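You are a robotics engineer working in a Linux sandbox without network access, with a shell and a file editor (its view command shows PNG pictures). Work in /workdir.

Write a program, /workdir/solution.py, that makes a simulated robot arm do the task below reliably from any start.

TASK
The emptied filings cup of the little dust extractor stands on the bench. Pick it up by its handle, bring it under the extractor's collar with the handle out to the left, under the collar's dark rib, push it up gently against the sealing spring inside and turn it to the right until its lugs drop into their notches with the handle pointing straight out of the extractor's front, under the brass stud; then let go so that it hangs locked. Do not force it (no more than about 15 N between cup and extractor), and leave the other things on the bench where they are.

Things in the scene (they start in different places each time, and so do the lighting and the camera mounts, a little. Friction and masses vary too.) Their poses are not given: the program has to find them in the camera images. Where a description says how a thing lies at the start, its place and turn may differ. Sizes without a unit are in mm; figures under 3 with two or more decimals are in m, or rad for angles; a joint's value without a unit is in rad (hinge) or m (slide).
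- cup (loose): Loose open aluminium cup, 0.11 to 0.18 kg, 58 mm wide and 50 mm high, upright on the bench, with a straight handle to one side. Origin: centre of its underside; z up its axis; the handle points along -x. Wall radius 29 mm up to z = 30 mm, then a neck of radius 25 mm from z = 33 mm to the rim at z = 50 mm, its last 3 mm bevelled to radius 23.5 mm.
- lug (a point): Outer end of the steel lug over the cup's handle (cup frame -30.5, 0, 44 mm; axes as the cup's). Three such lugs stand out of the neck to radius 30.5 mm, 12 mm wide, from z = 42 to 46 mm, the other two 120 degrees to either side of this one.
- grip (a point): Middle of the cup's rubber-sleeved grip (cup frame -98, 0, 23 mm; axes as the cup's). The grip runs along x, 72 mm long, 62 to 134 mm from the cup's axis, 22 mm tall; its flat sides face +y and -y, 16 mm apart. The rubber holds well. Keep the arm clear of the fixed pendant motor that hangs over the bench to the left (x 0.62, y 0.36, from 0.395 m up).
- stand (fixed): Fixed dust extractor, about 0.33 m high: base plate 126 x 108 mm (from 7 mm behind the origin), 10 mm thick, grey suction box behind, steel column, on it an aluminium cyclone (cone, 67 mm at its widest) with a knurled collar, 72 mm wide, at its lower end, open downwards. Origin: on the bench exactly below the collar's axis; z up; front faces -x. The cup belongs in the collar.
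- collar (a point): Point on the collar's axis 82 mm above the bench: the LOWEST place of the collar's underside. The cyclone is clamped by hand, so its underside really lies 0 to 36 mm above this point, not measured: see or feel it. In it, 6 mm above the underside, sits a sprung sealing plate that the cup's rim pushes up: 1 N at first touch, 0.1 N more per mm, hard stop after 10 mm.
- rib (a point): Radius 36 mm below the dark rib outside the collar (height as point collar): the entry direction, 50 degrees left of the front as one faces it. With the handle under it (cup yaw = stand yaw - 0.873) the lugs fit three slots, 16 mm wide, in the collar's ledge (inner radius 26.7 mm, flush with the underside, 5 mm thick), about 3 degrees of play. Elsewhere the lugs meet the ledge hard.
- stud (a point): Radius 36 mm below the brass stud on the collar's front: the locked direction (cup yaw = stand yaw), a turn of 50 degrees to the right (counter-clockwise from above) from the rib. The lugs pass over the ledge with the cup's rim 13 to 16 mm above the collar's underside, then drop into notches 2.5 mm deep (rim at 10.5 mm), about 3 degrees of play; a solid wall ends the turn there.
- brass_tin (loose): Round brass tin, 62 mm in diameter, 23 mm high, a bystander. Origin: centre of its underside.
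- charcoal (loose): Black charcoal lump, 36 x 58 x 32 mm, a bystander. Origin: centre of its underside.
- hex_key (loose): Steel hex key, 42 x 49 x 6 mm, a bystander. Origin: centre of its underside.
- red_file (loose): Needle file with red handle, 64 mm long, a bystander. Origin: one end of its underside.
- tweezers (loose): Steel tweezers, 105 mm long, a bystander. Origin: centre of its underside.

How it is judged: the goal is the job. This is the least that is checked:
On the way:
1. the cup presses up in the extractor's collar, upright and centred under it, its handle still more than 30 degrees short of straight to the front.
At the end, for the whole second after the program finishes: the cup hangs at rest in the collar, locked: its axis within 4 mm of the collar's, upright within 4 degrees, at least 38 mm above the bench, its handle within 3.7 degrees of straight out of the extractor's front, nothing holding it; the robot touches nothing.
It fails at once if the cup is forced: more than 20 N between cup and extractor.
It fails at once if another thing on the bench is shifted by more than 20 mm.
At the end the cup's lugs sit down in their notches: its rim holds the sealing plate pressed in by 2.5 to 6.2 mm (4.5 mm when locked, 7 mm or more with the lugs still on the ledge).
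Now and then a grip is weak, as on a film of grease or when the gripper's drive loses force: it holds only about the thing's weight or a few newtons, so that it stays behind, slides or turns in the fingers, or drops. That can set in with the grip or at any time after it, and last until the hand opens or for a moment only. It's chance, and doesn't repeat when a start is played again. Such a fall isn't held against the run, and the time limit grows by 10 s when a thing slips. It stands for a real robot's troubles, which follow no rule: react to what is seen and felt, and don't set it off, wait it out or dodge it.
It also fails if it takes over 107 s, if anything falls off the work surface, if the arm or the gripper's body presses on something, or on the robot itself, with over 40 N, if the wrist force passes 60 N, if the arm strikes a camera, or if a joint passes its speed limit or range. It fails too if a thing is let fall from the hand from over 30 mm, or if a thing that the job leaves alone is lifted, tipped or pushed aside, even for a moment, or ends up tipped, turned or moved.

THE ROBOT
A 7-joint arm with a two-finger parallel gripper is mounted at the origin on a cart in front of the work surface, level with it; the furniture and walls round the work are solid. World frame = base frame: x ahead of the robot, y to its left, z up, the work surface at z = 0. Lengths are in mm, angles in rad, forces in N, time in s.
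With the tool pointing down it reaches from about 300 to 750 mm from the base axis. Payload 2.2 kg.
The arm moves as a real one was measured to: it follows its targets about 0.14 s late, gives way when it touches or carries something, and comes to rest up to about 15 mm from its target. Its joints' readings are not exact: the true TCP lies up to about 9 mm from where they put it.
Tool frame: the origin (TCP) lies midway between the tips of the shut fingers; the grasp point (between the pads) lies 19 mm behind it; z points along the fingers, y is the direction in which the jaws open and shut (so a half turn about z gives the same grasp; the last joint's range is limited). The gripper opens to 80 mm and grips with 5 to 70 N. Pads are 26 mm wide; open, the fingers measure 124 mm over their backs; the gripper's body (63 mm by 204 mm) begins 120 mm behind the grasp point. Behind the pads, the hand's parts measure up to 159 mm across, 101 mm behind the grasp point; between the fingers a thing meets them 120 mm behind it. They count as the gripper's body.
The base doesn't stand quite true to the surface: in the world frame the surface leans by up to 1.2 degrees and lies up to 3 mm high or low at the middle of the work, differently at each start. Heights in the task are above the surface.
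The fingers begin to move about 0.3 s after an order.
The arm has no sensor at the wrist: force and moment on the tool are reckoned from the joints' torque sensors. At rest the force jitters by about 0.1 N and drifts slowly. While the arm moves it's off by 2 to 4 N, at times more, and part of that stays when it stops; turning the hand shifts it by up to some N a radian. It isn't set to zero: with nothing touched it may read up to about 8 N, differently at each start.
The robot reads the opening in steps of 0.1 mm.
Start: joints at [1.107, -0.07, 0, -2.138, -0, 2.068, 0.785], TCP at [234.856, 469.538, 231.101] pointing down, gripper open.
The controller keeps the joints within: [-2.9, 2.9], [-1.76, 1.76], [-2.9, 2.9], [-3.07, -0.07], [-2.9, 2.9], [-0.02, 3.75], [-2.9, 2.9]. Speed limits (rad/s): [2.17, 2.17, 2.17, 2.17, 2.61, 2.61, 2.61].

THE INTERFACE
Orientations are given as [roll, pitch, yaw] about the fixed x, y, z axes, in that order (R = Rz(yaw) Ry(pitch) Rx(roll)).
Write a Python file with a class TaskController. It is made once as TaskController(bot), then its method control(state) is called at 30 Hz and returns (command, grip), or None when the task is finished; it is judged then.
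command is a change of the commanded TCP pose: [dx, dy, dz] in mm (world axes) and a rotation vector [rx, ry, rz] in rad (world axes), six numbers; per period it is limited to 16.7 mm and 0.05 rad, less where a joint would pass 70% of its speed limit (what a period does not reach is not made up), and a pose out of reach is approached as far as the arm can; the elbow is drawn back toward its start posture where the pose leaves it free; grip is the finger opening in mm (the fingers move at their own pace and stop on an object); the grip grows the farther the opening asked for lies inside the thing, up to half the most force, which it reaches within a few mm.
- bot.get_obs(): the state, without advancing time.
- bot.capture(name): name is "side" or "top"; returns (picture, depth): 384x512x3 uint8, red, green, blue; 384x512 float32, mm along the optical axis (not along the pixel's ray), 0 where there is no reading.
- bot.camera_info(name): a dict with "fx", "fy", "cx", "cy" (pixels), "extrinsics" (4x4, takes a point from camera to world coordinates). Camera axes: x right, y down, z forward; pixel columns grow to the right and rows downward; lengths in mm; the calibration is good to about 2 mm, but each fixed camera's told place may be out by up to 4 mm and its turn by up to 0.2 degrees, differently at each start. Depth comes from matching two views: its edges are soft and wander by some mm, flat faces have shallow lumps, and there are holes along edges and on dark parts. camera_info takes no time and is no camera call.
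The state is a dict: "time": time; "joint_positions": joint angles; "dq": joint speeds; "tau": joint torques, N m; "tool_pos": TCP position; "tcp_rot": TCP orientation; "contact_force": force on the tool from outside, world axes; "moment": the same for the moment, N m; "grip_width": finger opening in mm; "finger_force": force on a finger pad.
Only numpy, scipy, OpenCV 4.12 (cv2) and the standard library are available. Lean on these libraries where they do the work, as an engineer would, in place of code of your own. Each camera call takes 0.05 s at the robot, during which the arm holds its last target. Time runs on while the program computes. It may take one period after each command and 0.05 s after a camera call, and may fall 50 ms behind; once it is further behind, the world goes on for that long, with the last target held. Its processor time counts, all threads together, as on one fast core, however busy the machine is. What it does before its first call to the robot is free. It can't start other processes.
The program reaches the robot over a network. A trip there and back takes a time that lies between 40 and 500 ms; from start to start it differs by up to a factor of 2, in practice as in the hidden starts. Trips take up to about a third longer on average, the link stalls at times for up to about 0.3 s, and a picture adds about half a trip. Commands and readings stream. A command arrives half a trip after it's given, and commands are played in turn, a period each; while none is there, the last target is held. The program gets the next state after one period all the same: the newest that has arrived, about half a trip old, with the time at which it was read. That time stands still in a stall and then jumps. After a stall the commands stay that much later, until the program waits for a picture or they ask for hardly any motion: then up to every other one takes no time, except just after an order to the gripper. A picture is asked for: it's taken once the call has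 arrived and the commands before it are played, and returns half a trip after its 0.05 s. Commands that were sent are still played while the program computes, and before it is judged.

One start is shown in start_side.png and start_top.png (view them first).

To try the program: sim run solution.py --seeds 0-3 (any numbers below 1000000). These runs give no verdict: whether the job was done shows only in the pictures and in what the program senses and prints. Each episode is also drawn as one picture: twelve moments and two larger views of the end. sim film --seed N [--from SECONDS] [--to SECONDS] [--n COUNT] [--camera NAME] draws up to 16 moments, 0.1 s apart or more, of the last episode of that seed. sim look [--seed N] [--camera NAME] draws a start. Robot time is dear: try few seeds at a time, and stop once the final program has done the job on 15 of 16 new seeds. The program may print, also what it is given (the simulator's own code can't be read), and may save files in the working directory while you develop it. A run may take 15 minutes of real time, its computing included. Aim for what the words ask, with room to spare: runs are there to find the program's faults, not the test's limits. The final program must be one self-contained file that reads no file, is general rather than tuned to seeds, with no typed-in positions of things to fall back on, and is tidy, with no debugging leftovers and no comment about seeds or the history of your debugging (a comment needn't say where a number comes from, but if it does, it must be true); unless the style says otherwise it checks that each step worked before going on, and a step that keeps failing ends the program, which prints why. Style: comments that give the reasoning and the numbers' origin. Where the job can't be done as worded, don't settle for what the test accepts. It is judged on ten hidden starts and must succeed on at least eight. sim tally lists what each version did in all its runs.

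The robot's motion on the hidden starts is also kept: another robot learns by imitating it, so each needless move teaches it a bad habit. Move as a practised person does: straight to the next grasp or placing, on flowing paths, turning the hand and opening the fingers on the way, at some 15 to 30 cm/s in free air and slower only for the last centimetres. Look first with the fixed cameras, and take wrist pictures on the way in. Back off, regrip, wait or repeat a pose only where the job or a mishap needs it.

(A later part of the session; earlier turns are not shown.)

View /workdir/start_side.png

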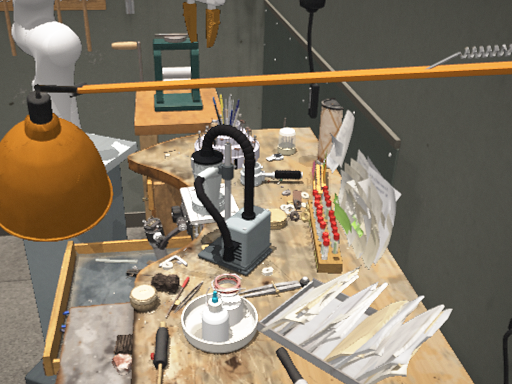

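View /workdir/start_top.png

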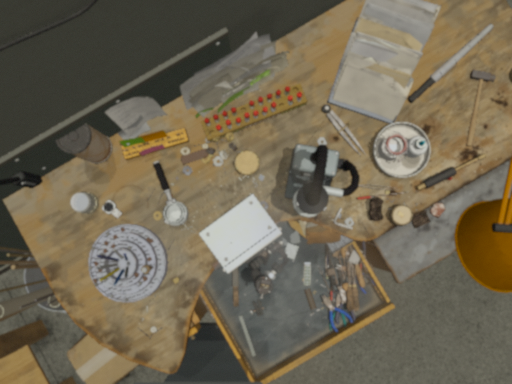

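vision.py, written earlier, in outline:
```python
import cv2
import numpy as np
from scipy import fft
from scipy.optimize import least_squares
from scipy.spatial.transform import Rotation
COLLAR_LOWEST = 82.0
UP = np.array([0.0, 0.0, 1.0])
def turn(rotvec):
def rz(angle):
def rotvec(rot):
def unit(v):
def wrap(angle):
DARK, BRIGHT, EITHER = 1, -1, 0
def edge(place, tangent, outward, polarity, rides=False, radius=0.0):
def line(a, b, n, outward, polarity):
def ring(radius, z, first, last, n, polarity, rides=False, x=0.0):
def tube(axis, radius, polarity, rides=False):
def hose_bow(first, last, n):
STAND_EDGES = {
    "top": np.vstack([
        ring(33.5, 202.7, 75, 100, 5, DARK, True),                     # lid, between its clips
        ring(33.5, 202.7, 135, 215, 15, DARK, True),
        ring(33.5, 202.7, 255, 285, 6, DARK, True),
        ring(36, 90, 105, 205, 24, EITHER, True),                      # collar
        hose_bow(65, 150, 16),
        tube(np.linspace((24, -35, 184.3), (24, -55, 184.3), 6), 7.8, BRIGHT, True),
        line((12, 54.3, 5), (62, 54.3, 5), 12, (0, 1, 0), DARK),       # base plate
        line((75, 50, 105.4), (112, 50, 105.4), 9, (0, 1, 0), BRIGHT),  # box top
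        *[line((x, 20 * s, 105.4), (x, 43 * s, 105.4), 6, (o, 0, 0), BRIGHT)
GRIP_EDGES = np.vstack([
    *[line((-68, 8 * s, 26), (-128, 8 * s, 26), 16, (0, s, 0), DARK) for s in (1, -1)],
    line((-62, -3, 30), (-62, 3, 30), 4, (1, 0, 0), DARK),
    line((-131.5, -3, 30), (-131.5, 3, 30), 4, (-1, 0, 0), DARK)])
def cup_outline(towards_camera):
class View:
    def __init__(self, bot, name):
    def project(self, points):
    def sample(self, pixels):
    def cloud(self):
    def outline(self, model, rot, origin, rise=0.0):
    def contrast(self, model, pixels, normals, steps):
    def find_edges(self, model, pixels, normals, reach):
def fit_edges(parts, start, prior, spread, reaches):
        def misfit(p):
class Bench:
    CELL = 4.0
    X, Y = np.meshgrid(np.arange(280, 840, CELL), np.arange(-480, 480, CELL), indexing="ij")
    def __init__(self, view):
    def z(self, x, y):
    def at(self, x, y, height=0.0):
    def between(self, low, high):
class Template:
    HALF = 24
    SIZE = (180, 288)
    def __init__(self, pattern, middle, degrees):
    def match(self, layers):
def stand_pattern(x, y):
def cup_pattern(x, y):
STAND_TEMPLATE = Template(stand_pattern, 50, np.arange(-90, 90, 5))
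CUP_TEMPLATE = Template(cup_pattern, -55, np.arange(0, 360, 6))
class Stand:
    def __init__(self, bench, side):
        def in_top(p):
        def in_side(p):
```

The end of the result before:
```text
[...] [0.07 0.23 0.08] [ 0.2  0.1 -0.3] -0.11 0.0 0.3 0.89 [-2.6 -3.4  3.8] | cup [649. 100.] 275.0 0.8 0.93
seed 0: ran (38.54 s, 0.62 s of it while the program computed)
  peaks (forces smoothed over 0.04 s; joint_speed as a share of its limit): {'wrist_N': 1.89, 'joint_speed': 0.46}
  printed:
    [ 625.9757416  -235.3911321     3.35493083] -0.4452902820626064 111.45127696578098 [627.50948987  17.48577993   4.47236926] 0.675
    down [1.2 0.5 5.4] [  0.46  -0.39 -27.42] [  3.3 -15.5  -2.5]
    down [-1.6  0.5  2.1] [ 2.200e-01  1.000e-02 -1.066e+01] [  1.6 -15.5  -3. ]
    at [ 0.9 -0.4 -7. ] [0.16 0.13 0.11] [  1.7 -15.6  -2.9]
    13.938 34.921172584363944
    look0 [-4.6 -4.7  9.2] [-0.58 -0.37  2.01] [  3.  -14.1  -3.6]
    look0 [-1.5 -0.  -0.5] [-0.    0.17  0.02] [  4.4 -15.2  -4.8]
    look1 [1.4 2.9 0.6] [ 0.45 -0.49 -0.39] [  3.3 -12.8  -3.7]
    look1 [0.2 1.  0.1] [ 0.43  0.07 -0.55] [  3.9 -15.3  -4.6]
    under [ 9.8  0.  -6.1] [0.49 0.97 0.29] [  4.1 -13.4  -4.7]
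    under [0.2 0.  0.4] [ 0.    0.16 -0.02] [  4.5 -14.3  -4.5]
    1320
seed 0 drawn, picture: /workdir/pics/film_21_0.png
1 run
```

```bash
cd /workdir; cat > plot.py <<'E'
import pickle,sys,cv2,numpy as np
from scipy.spatial.transform import Rotation as Rot
def plot(panels,t,tags,f='p.png',W=1800,Hh=230):
    out=[]
    for name,Y in panels:
        Y=np.array(Y,float).reshape(len(t),-1);a=np.full((Hh,W,3),255,'u1');lo,hi=Y.min(),Y.max()+1e-6
        X=(t-t[0])/(t[-1]-t[0])*(W-60)+55;fy=lambda y:Hh-15-(y-lo)/(hi-lo)*(Hh-30)
        st=min([s for s in(.01,.02,.05,.1,.2,.5,1,2,5,10,20,50,100,200) if (hi-lo)/s<9])
        for g in np.arange(np.ceil(lo/st)*st,hi,st):
            cv2.line(a,(55,int(fy(g))),(W,int(fy(g))),(215,)*3);cv2.putText(a,'%g'%round(g,3),(2,int(fy(g))+4),0,.4,(0,0,0))
        for i in range(len(t)):
            if i==0 or tags[i]!=tags[i-1]: cv2.line(a,(int(X[i]),0),(int(X[i]),Hh),(150,)*3);cv2.putText(a,'%s %.1f'%(tags[i],t[i]),(int(X[i])+2,Hh-3),0,.4,(0,0,0))
        for k in range(Y.shape[1]): cv2.polylines(a,[np.c_[X,fy(Y[:,k])].astype('i4')],False,[(0,0,255),(0,160,0),(255,0,0),(200,100,200),(0,200,200),(200,200,0),(0,0,0)][k],1,cv2.LINE_AA)
        cv2.putText(a,name,(60,14),0,.5,(0,0,0));out.append(a)
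    cv2.imwrite(f,np.vstack(out))
if __name__=='__main__':
    o=pickle.load(open(sys.argv[1],'rb'));L=[l for l in o['log'] if float(sys.argv[2])<=l['time']<=float(sys.argv[3])]
    g=lambda k:np.array([l[k] for l in L]);t=np.arange(len(L))/30+L[0]['time']
    R=Rot.from_euler('xyz',g('tcp_rot'));e=np.degrees((Rot.from_matrix(g('cR'))*R.inv()).as_rotvec())
    plot([('cmd-pos',(g('cp')-g('tool_pos')).clip(-25,25)),('pos',np.c_[g('tool_pos')-g('tool_pos')[-1],g('cp')-g('cp')[-1]].clip(-15,15)),('rot err',e.clip(-4,4)),('F',g('contact_force')-g('contact_force')[-1]),('M',g('moment')-g('moment')[-1]),('grip',np.c_[g('grip_width').clip(0,40),g('finger_force')])],t,list(g('tag')))
E
python3 plot.py exp_1320.pkl 0 40; cat > sp.py <<'E'
import pickle,sys
from vision import *
o=pickle.load(open(sys.argv[1],'rb'));T=[];S=[]
for tag,vs,st in o['pics'][1:]:
    for d,out in zip(vs,(T,S)):
        v=View.__new__(View);v.__dict__.update(d);u,w=v.project(np.array(st['tool_pos'])+[20,-60,30]).astype(int)
        out.append(cv2.resize(v.image[w-60:w+60,u-50:u+50,::-1],None,fx=5,fy=5,interpolation=cv2.INTER_CUBIC).clip(0,255).astype('u1'))
cv2.imwrite('t.png',np.vstack([np.hstack(T),np.hstack(S)]))
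E
python3 sp.py exp_1320.pkl
```

View /workdir/p.png

View /workdir/t.png

View /workdir/pics/film_21_0.png

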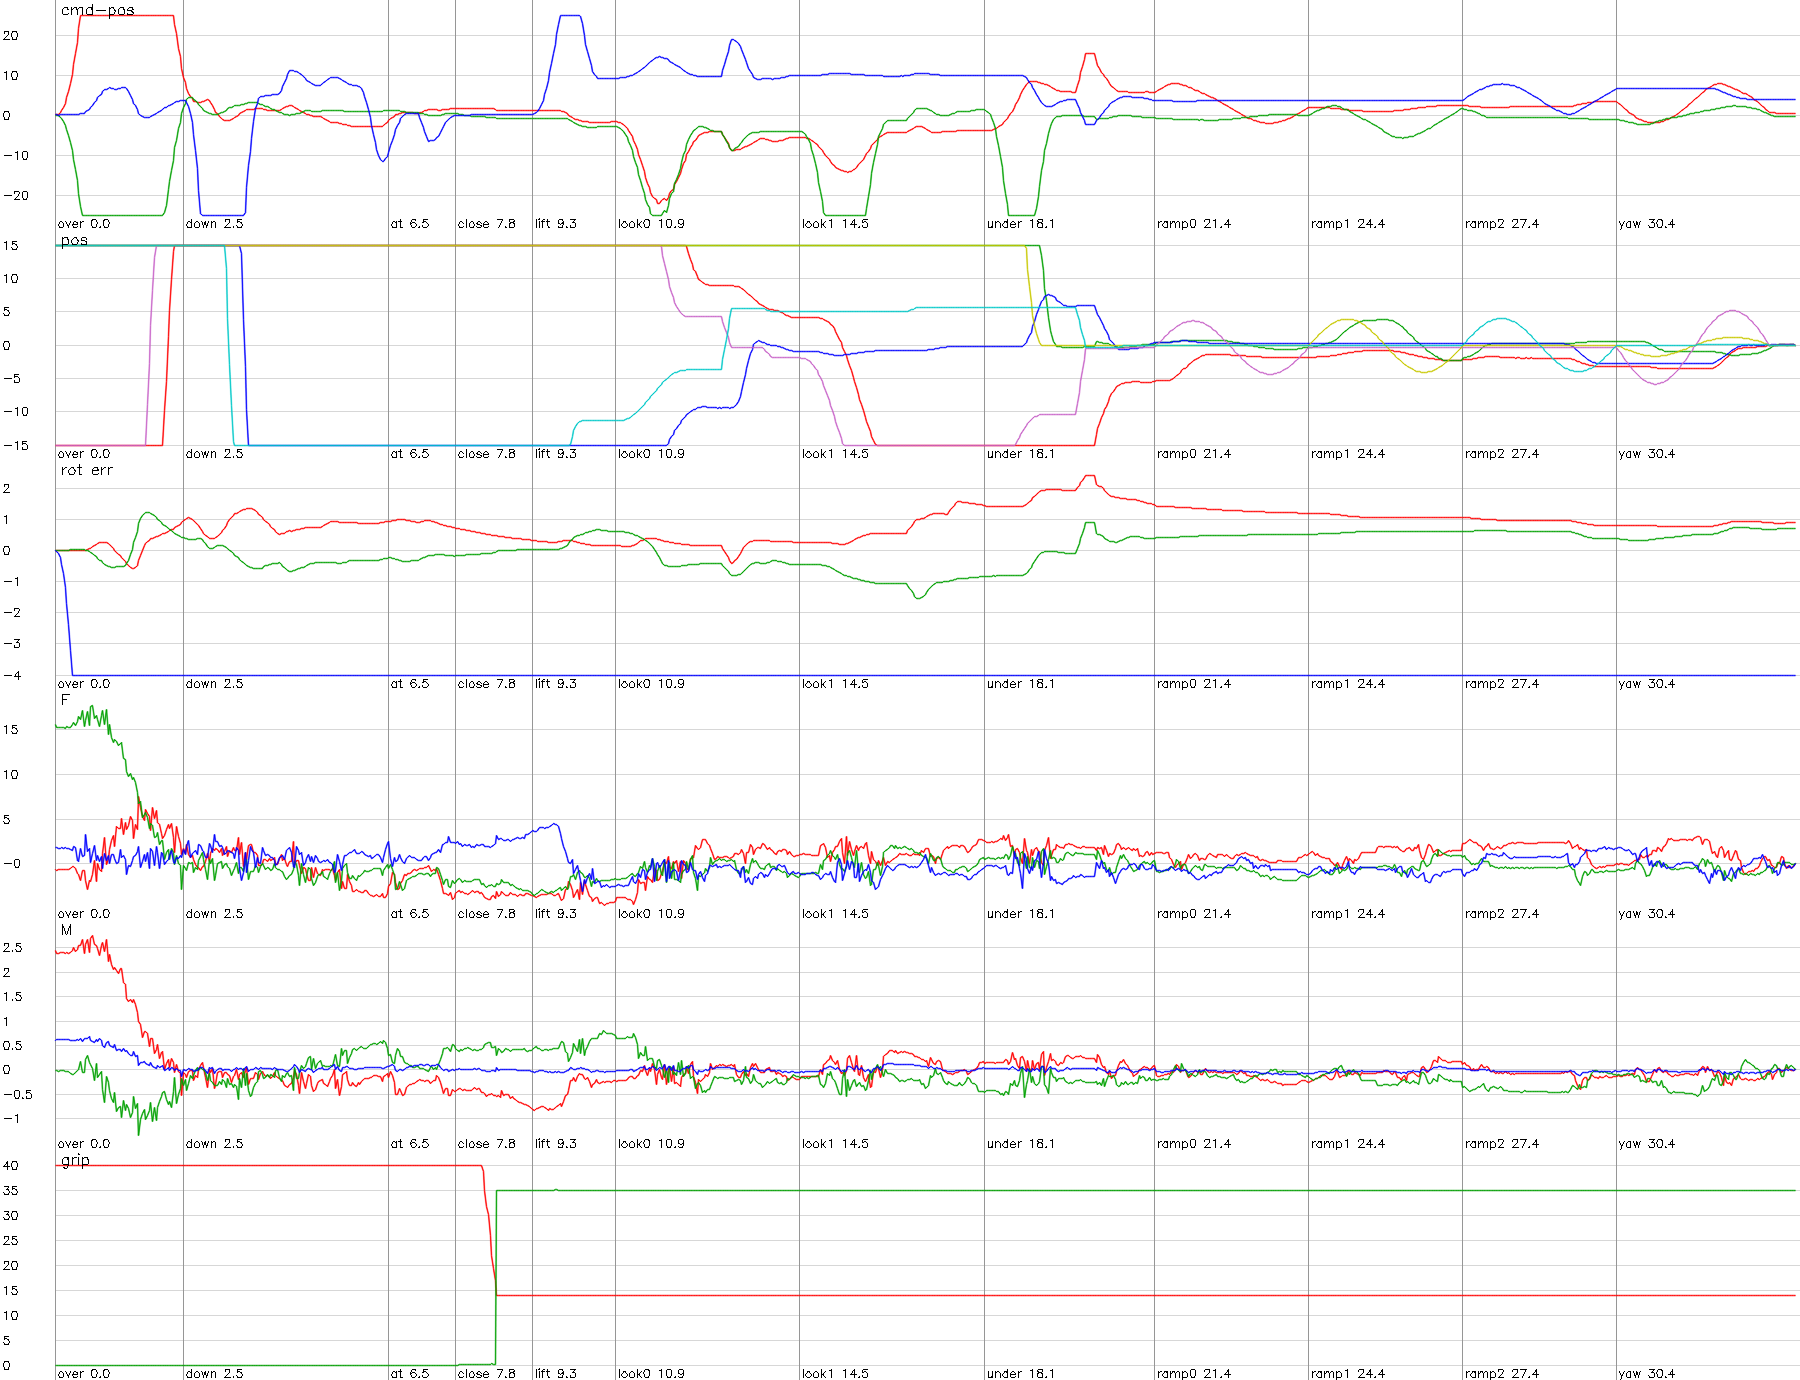

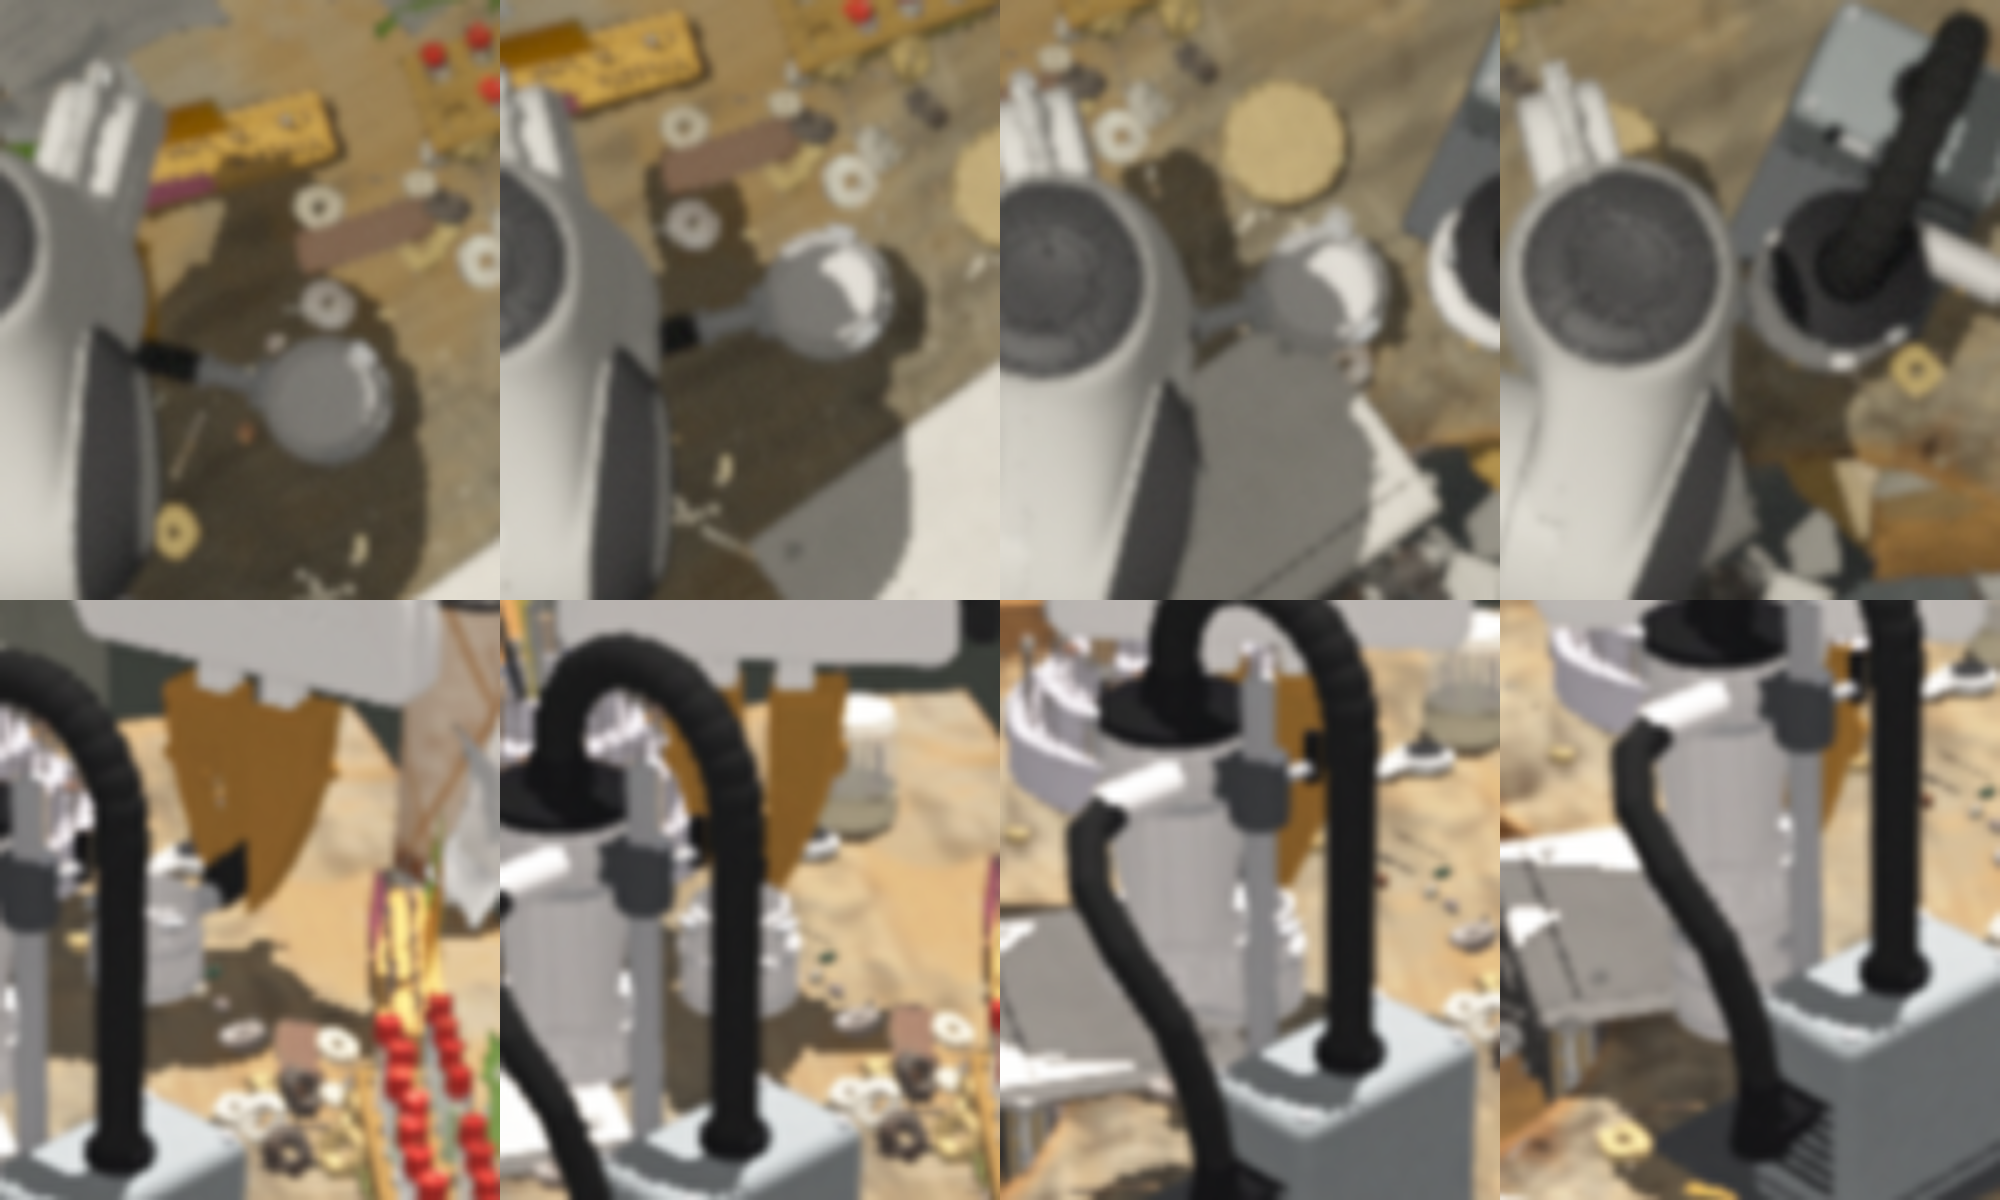

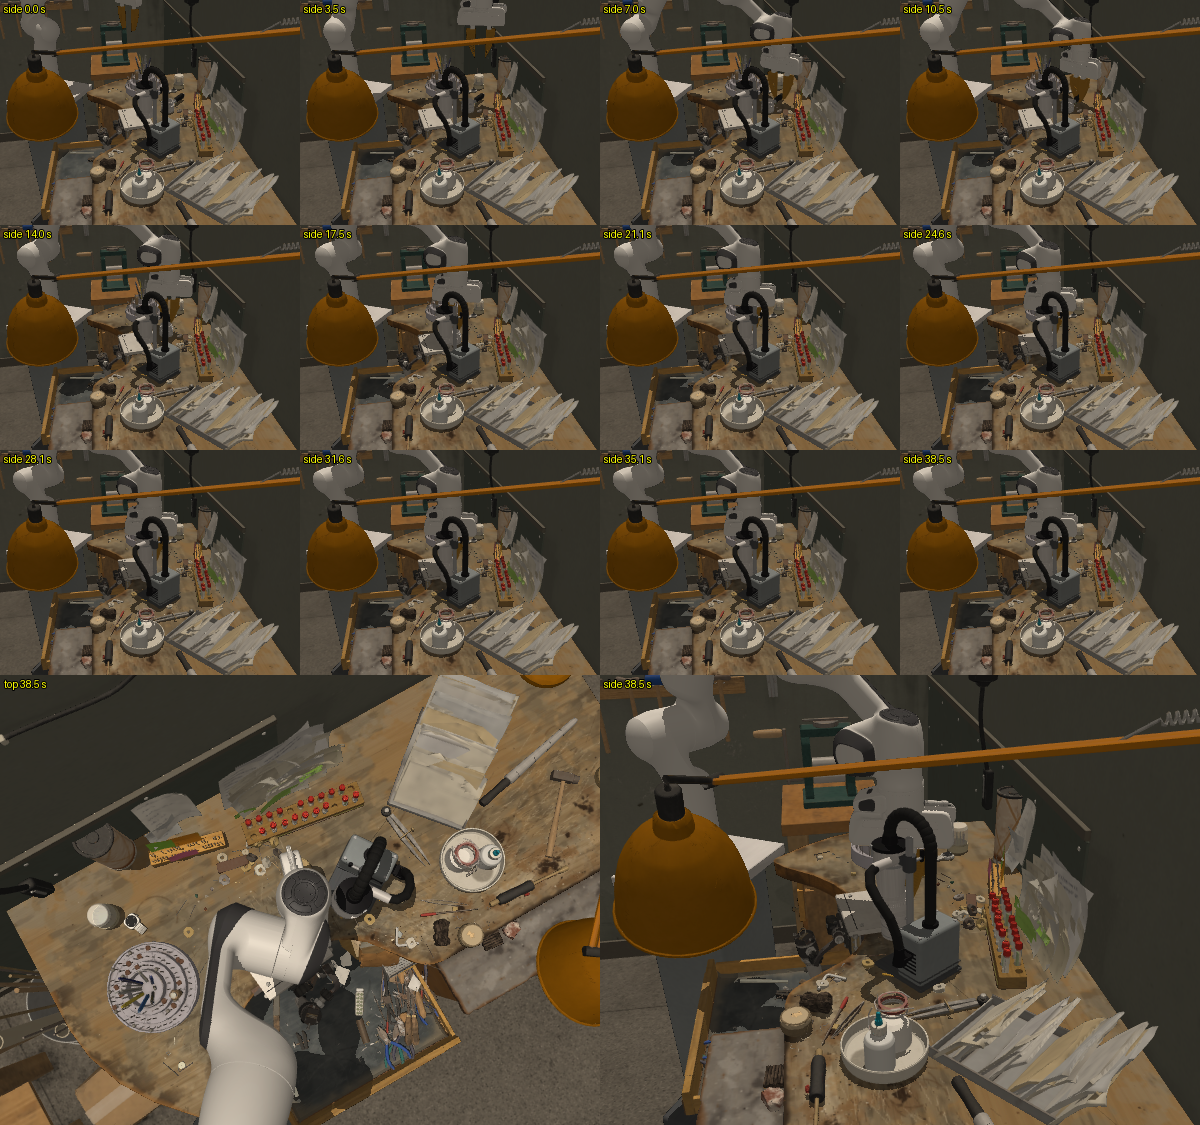

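```bash
cd /workdir; cat > kin.py <<'E'
import numpy as np
DH=[(0,333,0),(0,0,-1),(0,316,1),(82.5,0,1),(-82.5,384,-1),(0,0,1),(88,0,1)]
def fk(q,L=107):
    T=np.eye(4);ax=[];og=[]
    for (a,d,al),t in zip(DH,q):
        ca,sa=np.cos(al*np.pi/2),np.sin(al*np.pi/2);c,s=np.cos(t),np.sin(t)
        T=T@np.array([[c,-s,0,a],[s*ca,c*ca,-sa,-d*sa],[s*sa,c*sa,ca,d*ca],[0,0,0,1]]);ax.append(T[:3,2]);og.append(T[:3,3])
    p=T[:3,3]+L*T[:3,2];ax=np.array(ax)
    return p,T[:3,:3],np.vstack([np.cross(ax,p-np.array(og)).T,ax.T])
E
cat > id1.py <<'E'
from plot import *;from kin import *
o=pickle.load(open(sys.argv[1],'rb'));L=o['log'];g=lambda k:np.array([l[k] for l in L])
q=g('joint_positions');R=Rot.from_euler('xyz',g('tcp_rot'))
for i in(0,300,700):p,r,J=fk(q[i]);print(r.T@(g('tool_pos')[i]-p))
LL=107+(fk(q[0])[1].T@(g('tool_pos')[0]-fk(q[0])[0]))[2]
cR=Rot.from_matrix(g('cR'));e=(cR*R.inv()).as_rotvec();off=np.median(e[400:,2]);print(off)
cR=Rot.from_rotvec([0,0,-off])*cR
E=[];dl=8
for i in range(len(L)):
    k=max(i-dl,0);J=fk(q[i],LL)[2];x=np.r_[L[k]['cp']-L[i]['tool_pos'],(cR[k]*R[i].inv()).as_rotvec()];E.append(np.linalg.pinv(J)@x)
E=np.array(E)*1e3;t=np.arange(len(L))/30;k=t>7
dq=np.gradient(q,axis=0)*30
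plot([('j%d'%(j+1),np.c_[E[k,j].clip(-30,30),(dq[k,j]*300).clip(-15,15)]) for j in range(7)],t[k],list(g('tag')[k]),Hh=200)
print(q[-1],np.diff(g('time')).round(3)[300:360])
E
python3 id1.py exp_1320.pkl
```

View /workdir/p.png

```text
[-5.78080079e-13 -4.02185533e-13  2.05300000e+02]
[-4.21394190e-13  2.67829129e-13  2.05300000e+02]
[-5.52674170e-13  2.14544834e-13  2.05300000e+02]
-0.6386904829028711
[-0.24402034  0.43794639  0.00372145 -1.92403889  0.03181158  2.35974367
  1.8503704 ] [0.033 0.025 0.042 0.025 0.042 0.042 0.033 0.025 0.042 0.033 0.025 0.033
 0.033 0.042 0.025 0.033 0.025 0.042 0.042 0.033 0.017 0.042 0.042 0.033
 0.025 0.025 0.042 0.492 0.033 0.033 0.033 0.025 0.05  0.025 0.033 0.042
 0.033 0.033 0.025 0.042 0.025 0.042 0.017 0.042 0.033 0.033 0.042 0.025
 0.025 0.042 0.042 0.017 0.033 0.05  0.033 0.033 0.017 0.042 0.042 0.033]
```

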